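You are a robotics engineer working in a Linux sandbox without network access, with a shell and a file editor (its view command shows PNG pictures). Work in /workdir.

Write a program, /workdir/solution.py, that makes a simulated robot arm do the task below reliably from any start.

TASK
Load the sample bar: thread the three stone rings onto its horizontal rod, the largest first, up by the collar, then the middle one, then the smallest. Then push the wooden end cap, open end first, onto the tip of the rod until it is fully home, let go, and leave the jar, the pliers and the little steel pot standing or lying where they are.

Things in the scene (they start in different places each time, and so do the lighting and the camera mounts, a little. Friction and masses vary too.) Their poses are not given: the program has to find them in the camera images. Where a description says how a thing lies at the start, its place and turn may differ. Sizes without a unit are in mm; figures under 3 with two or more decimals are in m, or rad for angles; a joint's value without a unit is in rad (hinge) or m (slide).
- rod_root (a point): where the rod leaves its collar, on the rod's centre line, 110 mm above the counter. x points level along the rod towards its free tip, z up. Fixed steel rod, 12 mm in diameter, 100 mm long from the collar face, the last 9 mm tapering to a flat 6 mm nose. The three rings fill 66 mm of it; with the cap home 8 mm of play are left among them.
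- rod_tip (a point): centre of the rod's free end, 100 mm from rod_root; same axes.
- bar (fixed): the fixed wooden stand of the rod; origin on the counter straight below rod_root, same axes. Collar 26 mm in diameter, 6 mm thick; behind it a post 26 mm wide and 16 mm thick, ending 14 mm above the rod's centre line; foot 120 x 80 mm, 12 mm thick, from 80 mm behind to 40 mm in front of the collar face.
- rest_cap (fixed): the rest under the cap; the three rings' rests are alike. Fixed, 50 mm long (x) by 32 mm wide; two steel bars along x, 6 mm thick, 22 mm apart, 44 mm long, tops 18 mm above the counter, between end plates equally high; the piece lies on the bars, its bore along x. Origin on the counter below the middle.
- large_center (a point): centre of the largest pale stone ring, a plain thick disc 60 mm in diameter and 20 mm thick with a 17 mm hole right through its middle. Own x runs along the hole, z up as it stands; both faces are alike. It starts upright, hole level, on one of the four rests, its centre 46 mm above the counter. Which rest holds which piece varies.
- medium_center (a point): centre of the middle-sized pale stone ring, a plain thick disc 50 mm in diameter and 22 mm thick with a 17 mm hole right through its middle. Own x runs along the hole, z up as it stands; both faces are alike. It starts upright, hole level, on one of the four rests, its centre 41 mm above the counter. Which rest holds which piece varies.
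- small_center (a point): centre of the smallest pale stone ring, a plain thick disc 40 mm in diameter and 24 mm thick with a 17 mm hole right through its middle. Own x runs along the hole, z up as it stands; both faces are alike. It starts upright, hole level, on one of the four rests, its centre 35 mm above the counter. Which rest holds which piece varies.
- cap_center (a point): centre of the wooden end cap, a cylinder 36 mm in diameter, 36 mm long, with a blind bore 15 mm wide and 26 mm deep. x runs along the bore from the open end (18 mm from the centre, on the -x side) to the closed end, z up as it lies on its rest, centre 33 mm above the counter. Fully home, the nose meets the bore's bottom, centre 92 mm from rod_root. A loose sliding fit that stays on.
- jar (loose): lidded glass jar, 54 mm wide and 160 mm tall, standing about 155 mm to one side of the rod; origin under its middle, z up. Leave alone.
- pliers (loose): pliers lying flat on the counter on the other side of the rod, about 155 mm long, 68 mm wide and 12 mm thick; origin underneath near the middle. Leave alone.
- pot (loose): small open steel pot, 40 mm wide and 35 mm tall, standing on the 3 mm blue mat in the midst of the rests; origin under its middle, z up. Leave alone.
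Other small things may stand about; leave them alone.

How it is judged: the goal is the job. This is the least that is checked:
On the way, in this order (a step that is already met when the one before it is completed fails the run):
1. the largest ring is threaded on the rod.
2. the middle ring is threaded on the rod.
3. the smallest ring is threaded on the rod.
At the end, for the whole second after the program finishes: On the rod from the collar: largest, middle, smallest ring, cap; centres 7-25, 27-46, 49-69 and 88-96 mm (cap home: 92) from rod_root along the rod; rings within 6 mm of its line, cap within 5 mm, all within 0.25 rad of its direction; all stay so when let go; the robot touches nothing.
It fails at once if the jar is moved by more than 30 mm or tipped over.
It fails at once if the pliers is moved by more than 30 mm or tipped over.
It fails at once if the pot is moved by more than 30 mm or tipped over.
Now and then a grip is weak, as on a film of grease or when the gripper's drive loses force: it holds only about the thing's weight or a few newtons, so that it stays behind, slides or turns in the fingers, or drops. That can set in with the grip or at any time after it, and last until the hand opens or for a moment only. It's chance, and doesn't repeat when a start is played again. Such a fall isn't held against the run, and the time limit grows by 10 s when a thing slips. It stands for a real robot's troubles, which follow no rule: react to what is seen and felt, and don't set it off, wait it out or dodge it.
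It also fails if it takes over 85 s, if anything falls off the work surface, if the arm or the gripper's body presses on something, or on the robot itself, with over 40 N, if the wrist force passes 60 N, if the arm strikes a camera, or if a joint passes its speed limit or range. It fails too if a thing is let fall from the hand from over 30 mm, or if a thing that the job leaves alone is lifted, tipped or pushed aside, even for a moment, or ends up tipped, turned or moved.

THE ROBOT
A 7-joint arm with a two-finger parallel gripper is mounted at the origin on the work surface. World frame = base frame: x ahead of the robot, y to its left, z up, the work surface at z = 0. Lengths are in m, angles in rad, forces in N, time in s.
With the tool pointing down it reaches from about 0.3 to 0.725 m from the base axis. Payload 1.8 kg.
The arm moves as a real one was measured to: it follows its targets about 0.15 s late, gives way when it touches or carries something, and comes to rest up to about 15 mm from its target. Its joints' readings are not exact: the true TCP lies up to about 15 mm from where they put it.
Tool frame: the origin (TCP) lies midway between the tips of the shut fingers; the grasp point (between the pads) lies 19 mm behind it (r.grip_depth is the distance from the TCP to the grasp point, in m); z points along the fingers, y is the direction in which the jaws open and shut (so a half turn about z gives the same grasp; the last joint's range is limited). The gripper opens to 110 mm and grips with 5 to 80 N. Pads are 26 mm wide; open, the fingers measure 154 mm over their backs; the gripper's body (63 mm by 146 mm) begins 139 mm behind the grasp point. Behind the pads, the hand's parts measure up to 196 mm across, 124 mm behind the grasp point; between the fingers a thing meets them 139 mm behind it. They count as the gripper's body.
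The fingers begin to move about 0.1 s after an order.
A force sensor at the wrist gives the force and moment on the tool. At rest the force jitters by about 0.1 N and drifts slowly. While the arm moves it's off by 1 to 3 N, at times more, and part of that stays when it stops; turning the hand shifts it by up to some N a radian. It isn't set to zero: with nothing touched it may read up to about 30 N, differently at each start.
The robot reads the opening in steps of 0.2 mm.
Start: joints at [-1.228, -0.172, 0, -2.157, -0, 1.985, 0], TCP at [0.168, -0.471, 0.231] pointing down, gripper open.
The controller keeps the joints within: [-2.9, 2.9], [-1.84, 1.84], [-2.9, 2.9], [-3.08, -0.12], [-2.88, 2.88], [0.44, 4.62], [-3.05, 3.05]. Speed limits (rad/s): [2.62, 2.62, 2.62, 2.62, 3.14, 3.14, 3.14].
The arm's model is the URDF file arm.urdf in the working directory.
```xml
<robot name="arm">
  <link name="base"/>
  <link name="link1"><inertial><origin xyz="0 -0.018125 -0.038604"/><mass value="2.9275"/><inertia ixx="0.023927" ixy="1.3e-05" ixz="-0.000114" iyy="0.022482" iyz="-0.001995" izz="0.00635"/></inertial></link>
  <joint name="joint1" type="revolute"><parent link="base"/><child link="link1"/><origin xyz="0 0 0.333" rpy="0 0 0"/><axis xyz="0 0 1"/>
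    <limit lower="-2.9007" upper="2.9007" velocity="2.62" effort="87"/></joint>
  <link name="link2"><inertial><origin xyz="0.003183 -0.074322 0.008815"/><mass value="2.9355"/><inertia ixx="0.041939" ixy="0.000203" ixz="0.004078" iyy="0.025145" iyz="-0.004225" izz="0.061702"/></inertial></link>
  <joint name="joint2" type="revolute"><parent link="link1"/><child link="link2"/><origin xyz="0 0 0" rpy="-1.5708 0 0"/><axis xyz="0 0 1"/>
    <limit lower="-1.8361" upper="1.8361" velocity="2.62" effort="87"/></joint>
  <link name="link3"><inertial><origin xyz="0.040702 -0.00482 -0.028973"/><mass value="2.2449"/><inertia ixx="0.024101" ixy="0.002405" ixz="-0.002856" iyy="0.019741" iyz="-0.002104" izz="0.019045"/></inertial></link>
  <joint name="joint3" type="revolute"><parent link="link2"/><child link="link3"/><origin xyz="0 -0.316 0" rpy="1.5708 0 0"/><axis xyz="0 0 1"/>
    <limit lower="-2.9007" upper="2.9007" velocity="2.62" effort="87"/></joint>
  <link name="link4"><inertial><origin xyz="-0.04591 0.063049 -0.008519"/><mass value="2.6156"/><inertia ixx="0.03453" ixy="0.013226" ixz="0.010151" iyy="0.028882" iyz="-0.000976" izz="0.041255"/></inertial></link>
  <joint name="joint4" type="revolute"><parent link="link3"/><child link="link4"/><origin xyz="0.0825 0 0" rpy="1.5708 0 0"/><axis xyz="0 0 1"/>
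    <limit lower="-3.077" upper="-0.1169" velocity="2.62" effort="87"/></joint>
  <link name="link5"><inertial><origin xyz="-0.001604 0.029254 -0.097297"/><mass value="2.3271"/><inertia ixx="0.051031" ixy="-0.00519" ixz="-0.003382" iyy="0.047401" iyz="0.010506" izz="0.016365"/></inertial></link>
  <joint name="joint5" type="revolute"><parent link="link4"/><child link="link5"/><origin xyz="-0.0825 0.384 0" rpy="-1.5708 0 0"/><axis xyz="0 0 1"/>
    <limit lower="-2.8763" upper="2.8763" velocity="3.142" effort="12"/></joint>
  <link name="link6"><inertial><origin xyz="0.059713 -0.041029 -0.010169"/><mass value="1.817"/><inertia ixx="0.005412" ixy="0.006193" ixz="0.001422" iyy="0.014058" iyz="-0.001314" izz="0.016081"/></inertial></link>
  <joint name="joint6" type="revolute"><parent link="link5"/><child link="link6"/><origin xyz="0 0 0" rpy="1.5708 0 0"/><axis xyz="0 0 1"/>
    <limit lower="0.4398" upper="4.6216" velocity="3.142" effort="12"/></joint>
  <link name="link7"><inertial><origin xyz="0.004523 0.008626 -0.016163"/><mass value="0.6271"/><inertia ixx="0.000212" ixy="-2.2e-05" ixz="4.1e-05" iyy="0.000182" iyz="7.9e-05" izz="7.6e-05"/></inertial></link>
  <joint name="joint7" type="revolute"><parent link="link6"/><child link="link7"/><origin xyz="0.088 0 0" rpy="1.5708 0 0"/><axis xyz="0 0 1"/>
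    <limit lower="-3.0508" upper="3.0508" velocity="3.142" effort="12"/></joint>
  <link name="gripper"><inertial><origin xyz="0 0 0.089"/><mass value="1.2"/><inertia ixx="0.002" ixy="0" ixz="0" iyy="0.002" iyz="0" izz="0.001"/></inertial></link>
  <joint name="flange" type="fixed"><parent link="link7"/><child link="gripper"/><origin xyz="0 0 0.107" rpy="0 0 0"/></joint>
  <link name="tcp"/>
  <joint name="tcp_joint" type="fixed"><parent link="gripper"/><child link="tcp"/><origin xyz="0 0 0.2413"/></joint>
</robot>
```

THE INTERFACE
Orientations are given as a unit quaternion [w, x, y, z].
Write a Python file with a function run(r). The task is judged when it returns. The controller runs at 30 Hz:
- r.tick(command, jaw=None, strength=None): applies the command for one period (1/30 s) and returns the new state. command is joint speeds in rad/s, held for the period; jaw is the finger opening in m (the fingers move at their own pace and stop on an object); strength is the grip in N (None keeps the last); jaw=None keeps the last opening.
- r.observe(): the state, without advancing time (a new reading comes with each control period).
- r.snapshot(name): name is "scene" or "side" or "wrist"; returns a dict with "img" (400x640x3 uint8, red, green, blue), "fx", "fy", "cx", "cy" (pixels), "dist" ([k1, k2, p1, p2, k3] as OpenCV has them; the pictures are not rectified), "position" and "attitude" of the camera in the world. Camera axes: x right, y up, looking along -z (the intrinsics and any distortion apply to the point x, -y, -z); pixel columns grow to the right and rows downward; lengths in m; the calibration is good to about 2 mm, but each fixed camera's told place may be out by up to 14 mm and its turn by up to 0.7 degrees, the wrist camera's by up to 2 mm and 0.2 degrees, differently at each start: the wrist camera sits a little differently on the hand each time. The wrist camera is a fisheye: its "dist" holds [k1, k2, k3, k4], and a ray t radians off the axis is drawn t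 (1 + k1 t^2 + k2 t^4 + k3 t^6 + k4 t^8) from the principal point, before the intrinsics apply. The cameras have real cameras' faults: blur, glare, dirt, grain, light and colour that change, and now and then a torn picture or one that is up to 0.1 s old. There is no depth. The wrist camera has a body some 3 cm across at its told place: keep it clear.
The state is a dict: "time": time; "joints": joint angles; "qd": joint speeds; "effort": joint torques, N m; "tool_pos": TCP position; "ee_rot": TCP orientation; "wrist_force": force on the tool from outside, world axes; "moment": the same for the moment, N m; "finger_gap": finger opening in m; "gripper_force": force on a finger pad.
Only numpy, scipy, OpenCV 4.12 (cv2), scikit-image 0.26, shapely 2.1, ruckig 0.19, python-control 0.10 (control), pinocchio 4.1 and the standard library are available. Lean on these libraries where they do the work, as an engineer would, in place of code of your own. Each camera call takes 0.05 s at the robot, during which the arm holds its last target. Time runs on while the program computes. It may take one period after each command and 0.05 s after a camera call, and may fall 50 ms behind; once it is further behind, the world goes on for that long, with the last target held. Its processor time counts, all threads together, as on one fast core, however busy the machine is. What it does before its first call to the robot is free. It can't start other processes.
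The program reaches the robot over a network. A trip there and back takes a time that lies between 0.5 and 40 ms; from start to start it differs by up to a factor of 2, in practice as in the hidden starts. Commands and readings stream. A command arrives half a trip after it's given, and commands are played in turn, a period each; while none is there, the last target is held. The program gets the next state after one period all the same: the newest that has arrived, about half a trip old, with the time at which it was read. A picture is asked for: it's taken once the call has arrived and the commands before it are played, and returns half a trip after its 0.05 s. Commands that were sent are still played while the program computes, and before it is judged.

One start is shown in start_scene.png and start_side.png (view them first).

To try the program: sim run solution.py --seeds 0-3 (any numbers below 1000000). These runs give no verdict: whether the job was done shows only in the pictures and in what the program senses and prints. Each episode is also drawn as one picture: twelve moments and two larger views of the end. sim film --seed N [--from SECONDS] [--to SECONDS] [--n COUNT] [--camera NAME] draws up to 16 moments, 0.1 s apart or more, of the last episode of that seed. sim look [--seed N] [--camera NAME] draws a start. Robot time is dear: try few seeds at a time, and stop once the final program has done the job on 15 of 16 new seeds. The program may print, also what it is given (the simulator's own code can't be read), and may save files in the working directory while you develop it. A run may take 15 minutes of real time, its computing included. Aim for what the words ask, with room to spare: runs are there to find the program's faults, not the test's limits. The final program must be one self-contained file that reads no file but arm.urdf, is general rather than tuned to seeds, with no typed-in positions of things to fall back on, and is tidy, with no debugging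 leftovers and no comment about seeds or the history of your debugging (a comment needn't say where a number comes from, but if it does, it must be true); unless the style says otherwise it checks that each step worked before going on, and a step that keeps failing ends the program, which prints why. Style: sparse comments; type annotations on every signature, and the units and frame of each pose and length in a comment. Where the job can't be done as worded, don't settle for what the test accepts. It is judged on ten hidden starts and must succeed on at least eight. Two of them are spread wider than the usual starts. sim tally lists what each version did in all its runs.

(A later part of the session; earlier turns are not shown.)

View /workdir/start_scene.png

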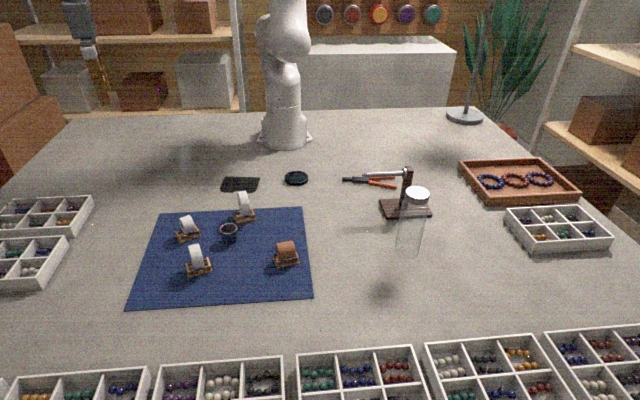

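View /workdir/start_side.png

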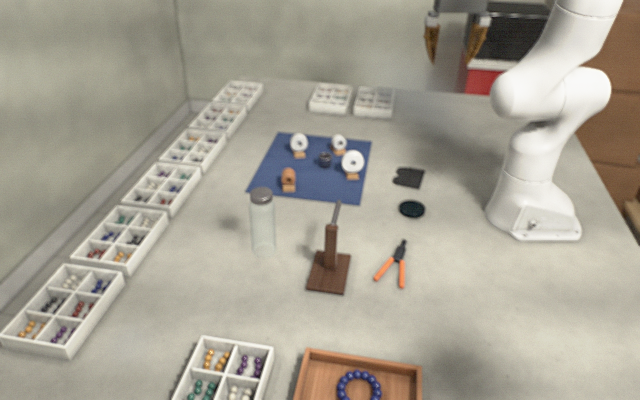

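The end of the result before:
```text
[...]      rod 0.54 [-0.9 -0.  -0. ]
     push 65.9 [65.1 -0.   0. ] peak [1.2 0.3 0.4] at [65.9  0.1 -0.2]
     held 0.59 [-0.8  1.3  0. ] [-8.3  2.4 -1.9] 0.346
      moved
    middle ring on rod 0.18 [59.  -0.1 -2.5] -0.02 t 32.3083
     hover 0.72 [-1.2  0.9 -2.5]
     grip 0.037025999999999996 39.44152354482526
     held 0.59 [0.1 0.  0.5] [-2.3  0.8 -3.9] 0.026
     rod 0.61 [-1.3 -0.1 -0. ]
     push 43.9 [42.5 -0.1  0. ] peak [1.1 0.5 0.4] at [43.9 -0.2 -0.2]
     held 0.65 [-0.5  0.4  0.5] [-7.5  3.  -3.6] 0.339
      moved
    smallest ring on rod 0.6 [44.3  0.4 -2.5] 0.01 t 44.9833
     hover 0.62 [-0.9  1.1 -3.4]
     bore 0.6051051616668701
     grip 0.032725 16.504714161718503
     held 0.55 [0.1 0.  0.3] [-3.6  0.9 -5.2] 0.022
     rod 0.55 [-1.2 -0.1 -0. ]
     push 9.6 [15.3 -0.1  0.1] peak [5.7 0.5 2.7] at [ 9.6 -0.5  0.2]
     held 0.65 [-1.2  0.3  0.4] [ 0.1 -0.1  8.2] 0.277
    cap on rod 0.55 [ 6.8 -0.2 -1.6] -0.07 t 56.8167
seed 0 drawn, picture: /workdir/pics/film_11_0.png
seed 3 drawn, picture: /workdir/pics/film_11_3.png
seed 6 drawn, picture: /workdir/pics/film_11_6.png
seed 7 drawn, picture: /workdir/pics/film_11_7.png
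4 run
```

```bash
cd /workdir; cat > show.py <<'E'
exec(open('dev.py').read())
def load(n):
    log,shots=pickle.load(open(f'data/r_{n}.pkl','rb')); rig=Rig(Arm(Rb())); V=[]
    for d in shots:
        rig.errors=d['errors']; rig.arm.offsets=d['errors'][:7]; V.append(mkview(d,rig))
    return log,shots,V
if __name__=='__main__':
    log,shots,V=load(sys.argv[1]); ims=[]; t0,t1=(float(x) for x in sys.argv[2:4]) if len(sys.argv)>3 else (0,999)
    for d,v in zip(shots,V):
        if not t0<=d['state']['time']<=t1: continue
        B={}
        for k,p,R,s in d['fits']:
            if k is not None and s>B.get(k,(0,))[0]: B[k]=(s,v.camera.compose(Pose(p,R)))
        items=[(STAND if k=='stand' else PIECES[k].shape,p) for k,(s,p) in B.items()]
        wide=d['tag'] in('survey','search')
        ims.append(draw(v,items,centre=v.hand.world([.06,0,-.05] if wide else [.025,0,0]),half=120 if wide else 60,z=1.5 if wide else 3,mask=False,text=f"{d['state']['time']:.1f} {d['tag']} "+' '.join(f'{s:.2f}' for s,p in B.values())))
    cv2.imwrite('m.png',grid(ims,5))
E
python3 show.py 167943653
```

View /workdir/m.png

View /workdir/pics/film_11_6.png

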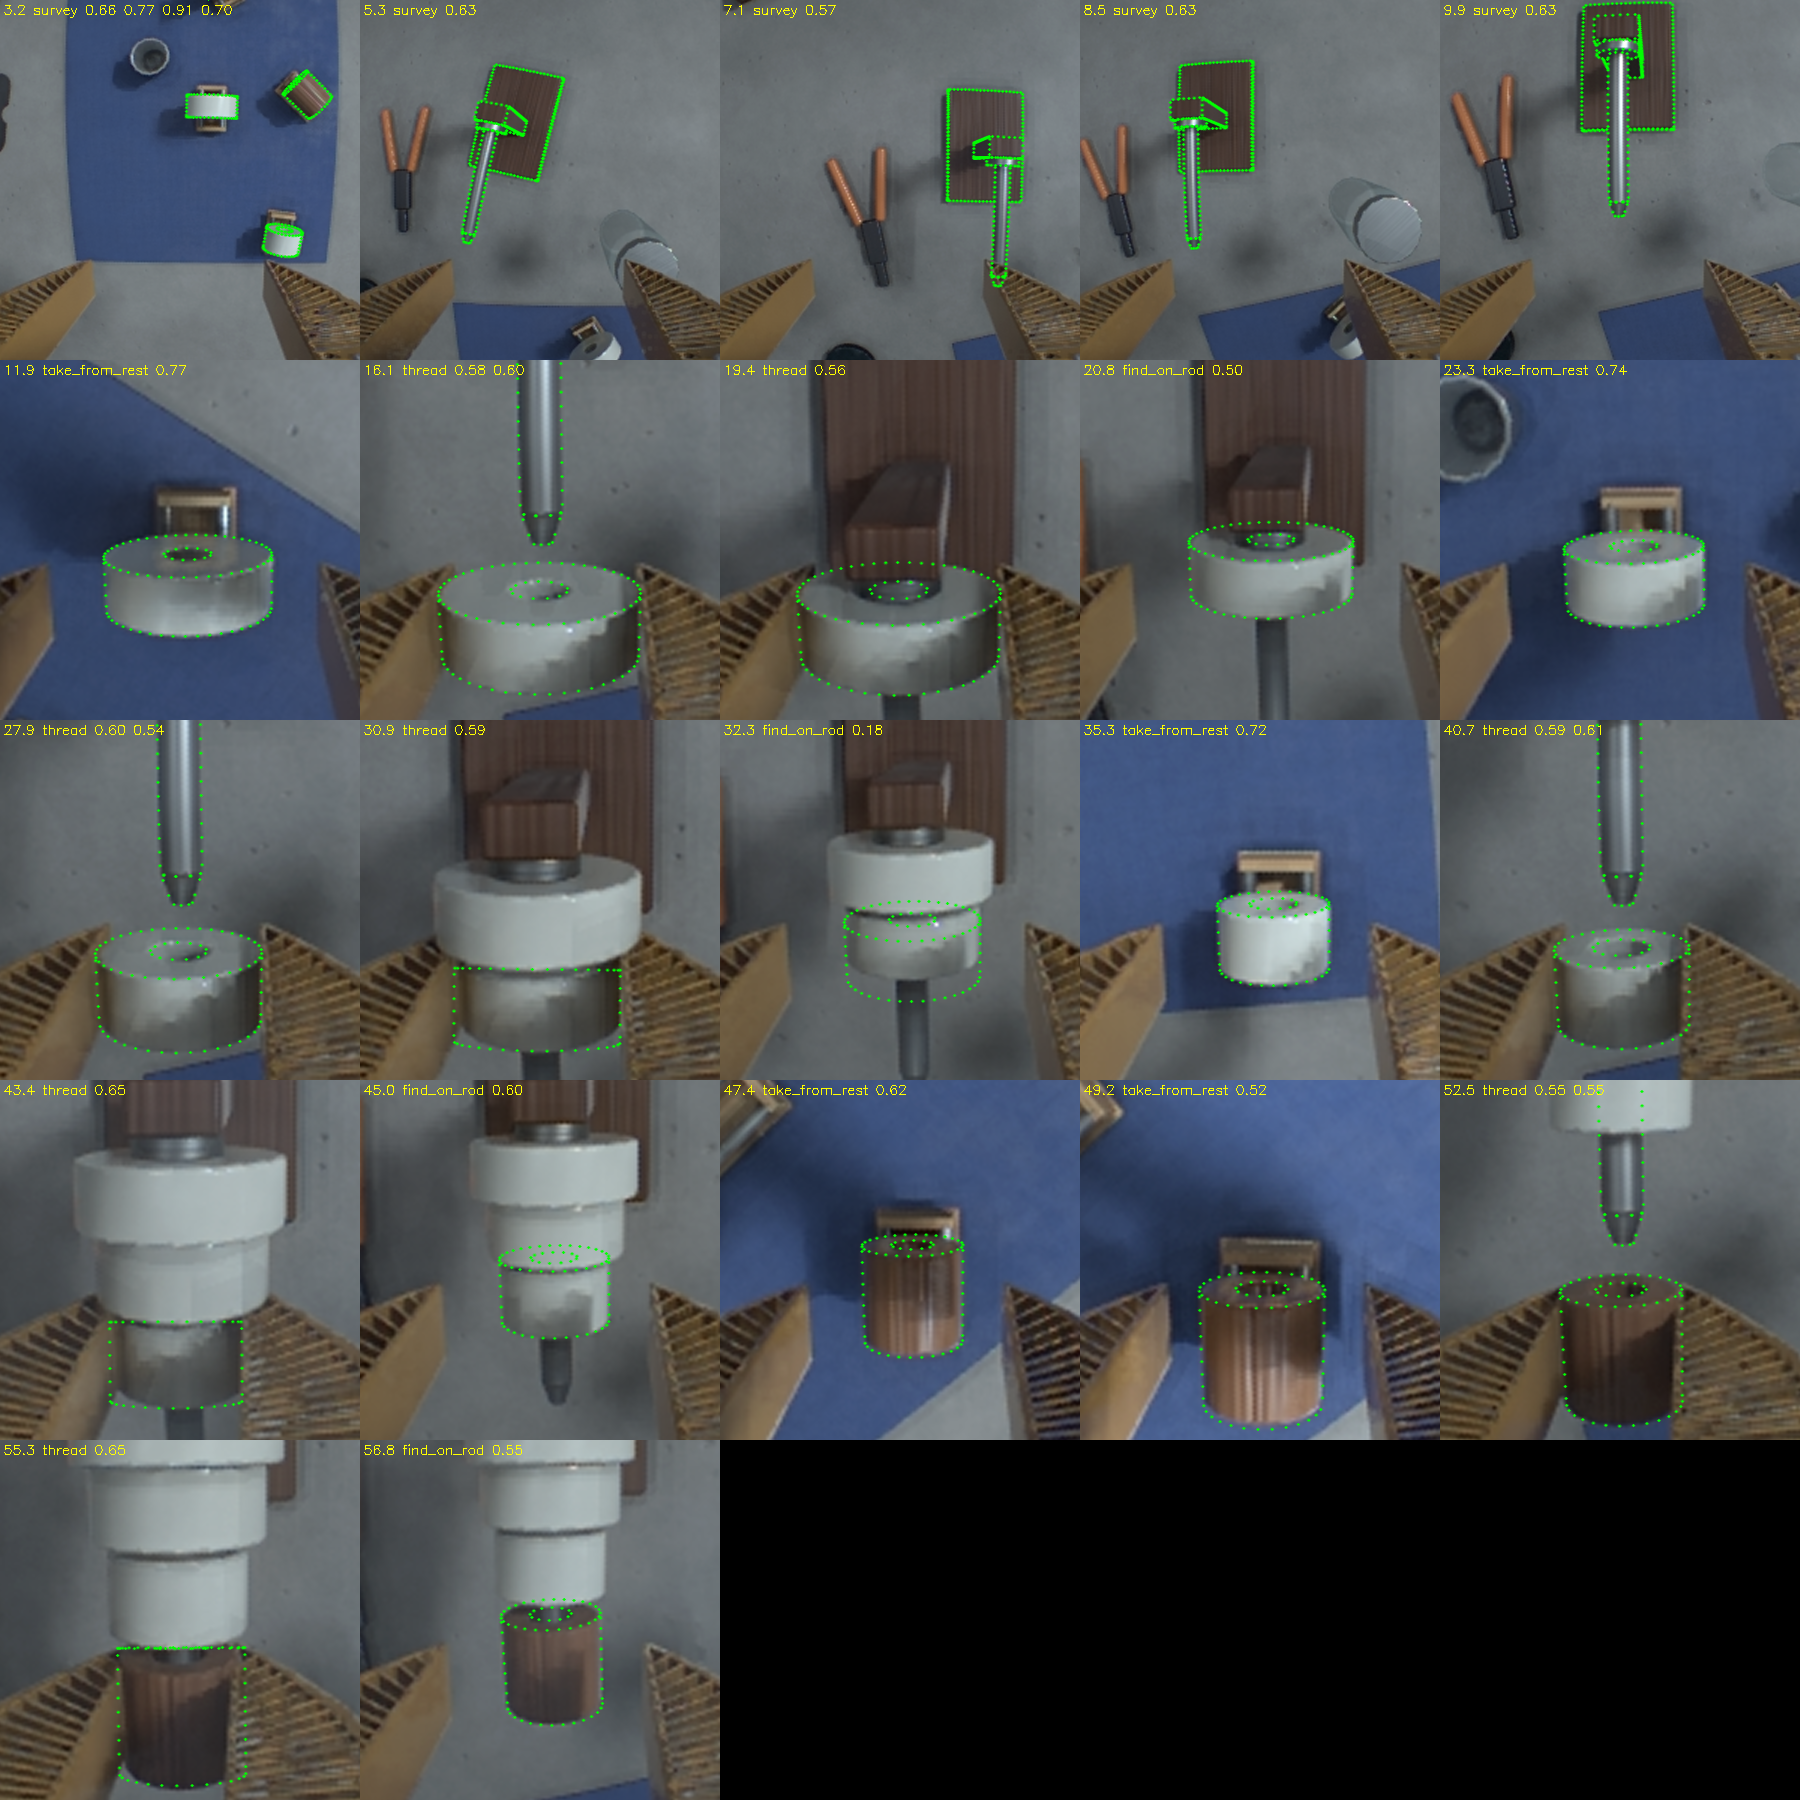

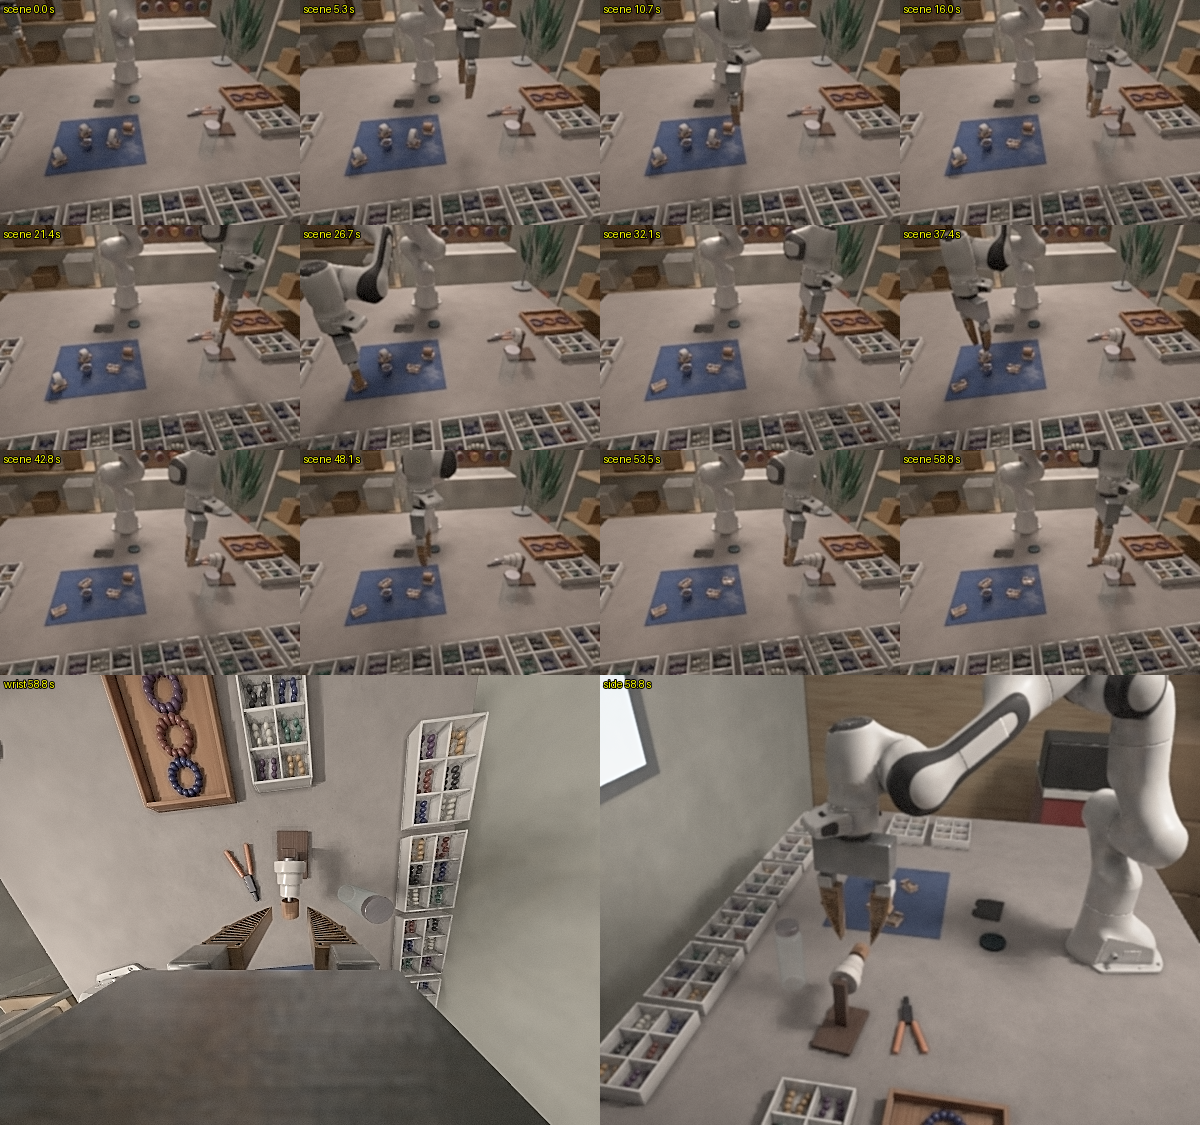

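```bash
cd /workdir; cat > pl.py <<'E'
import pickle,sys,numpy as np
import matplotlib; matplotlib.use('Agg'); import matplotlib.pyplot as plt
N=sys.argv[1:]; fig,ax=plt.subplots(2*len(N),1,figsize=(18,3.6*len(N)))
for i,n in enumerate(N):
    log,shots=pickle.load(open(f'data/r_{n}.pkl','rb')); t=[l[2]['time'] for l in log]
    ax[2*i].plot(t,[[l[2]['finger_gap']*1e3,l[2]['gripper_force'],l[0][2]*500] for l in log]); ax[2*i].set_title(n,pad=-12,y=1); ax[2*i+1].plot(t,[l[2]['wrist_force']-log[0][2]['wrist_force'] for l in log],lw=.7)
for a in ax: a.grid()
plt.tight_layout(); plt.savefig('p.png')
E
python3 pl.py 167943652 167943664 167943655 167943653; python3 show.py 167943655 0 25
```

View /workdir/p.png

View /workdir/m.png

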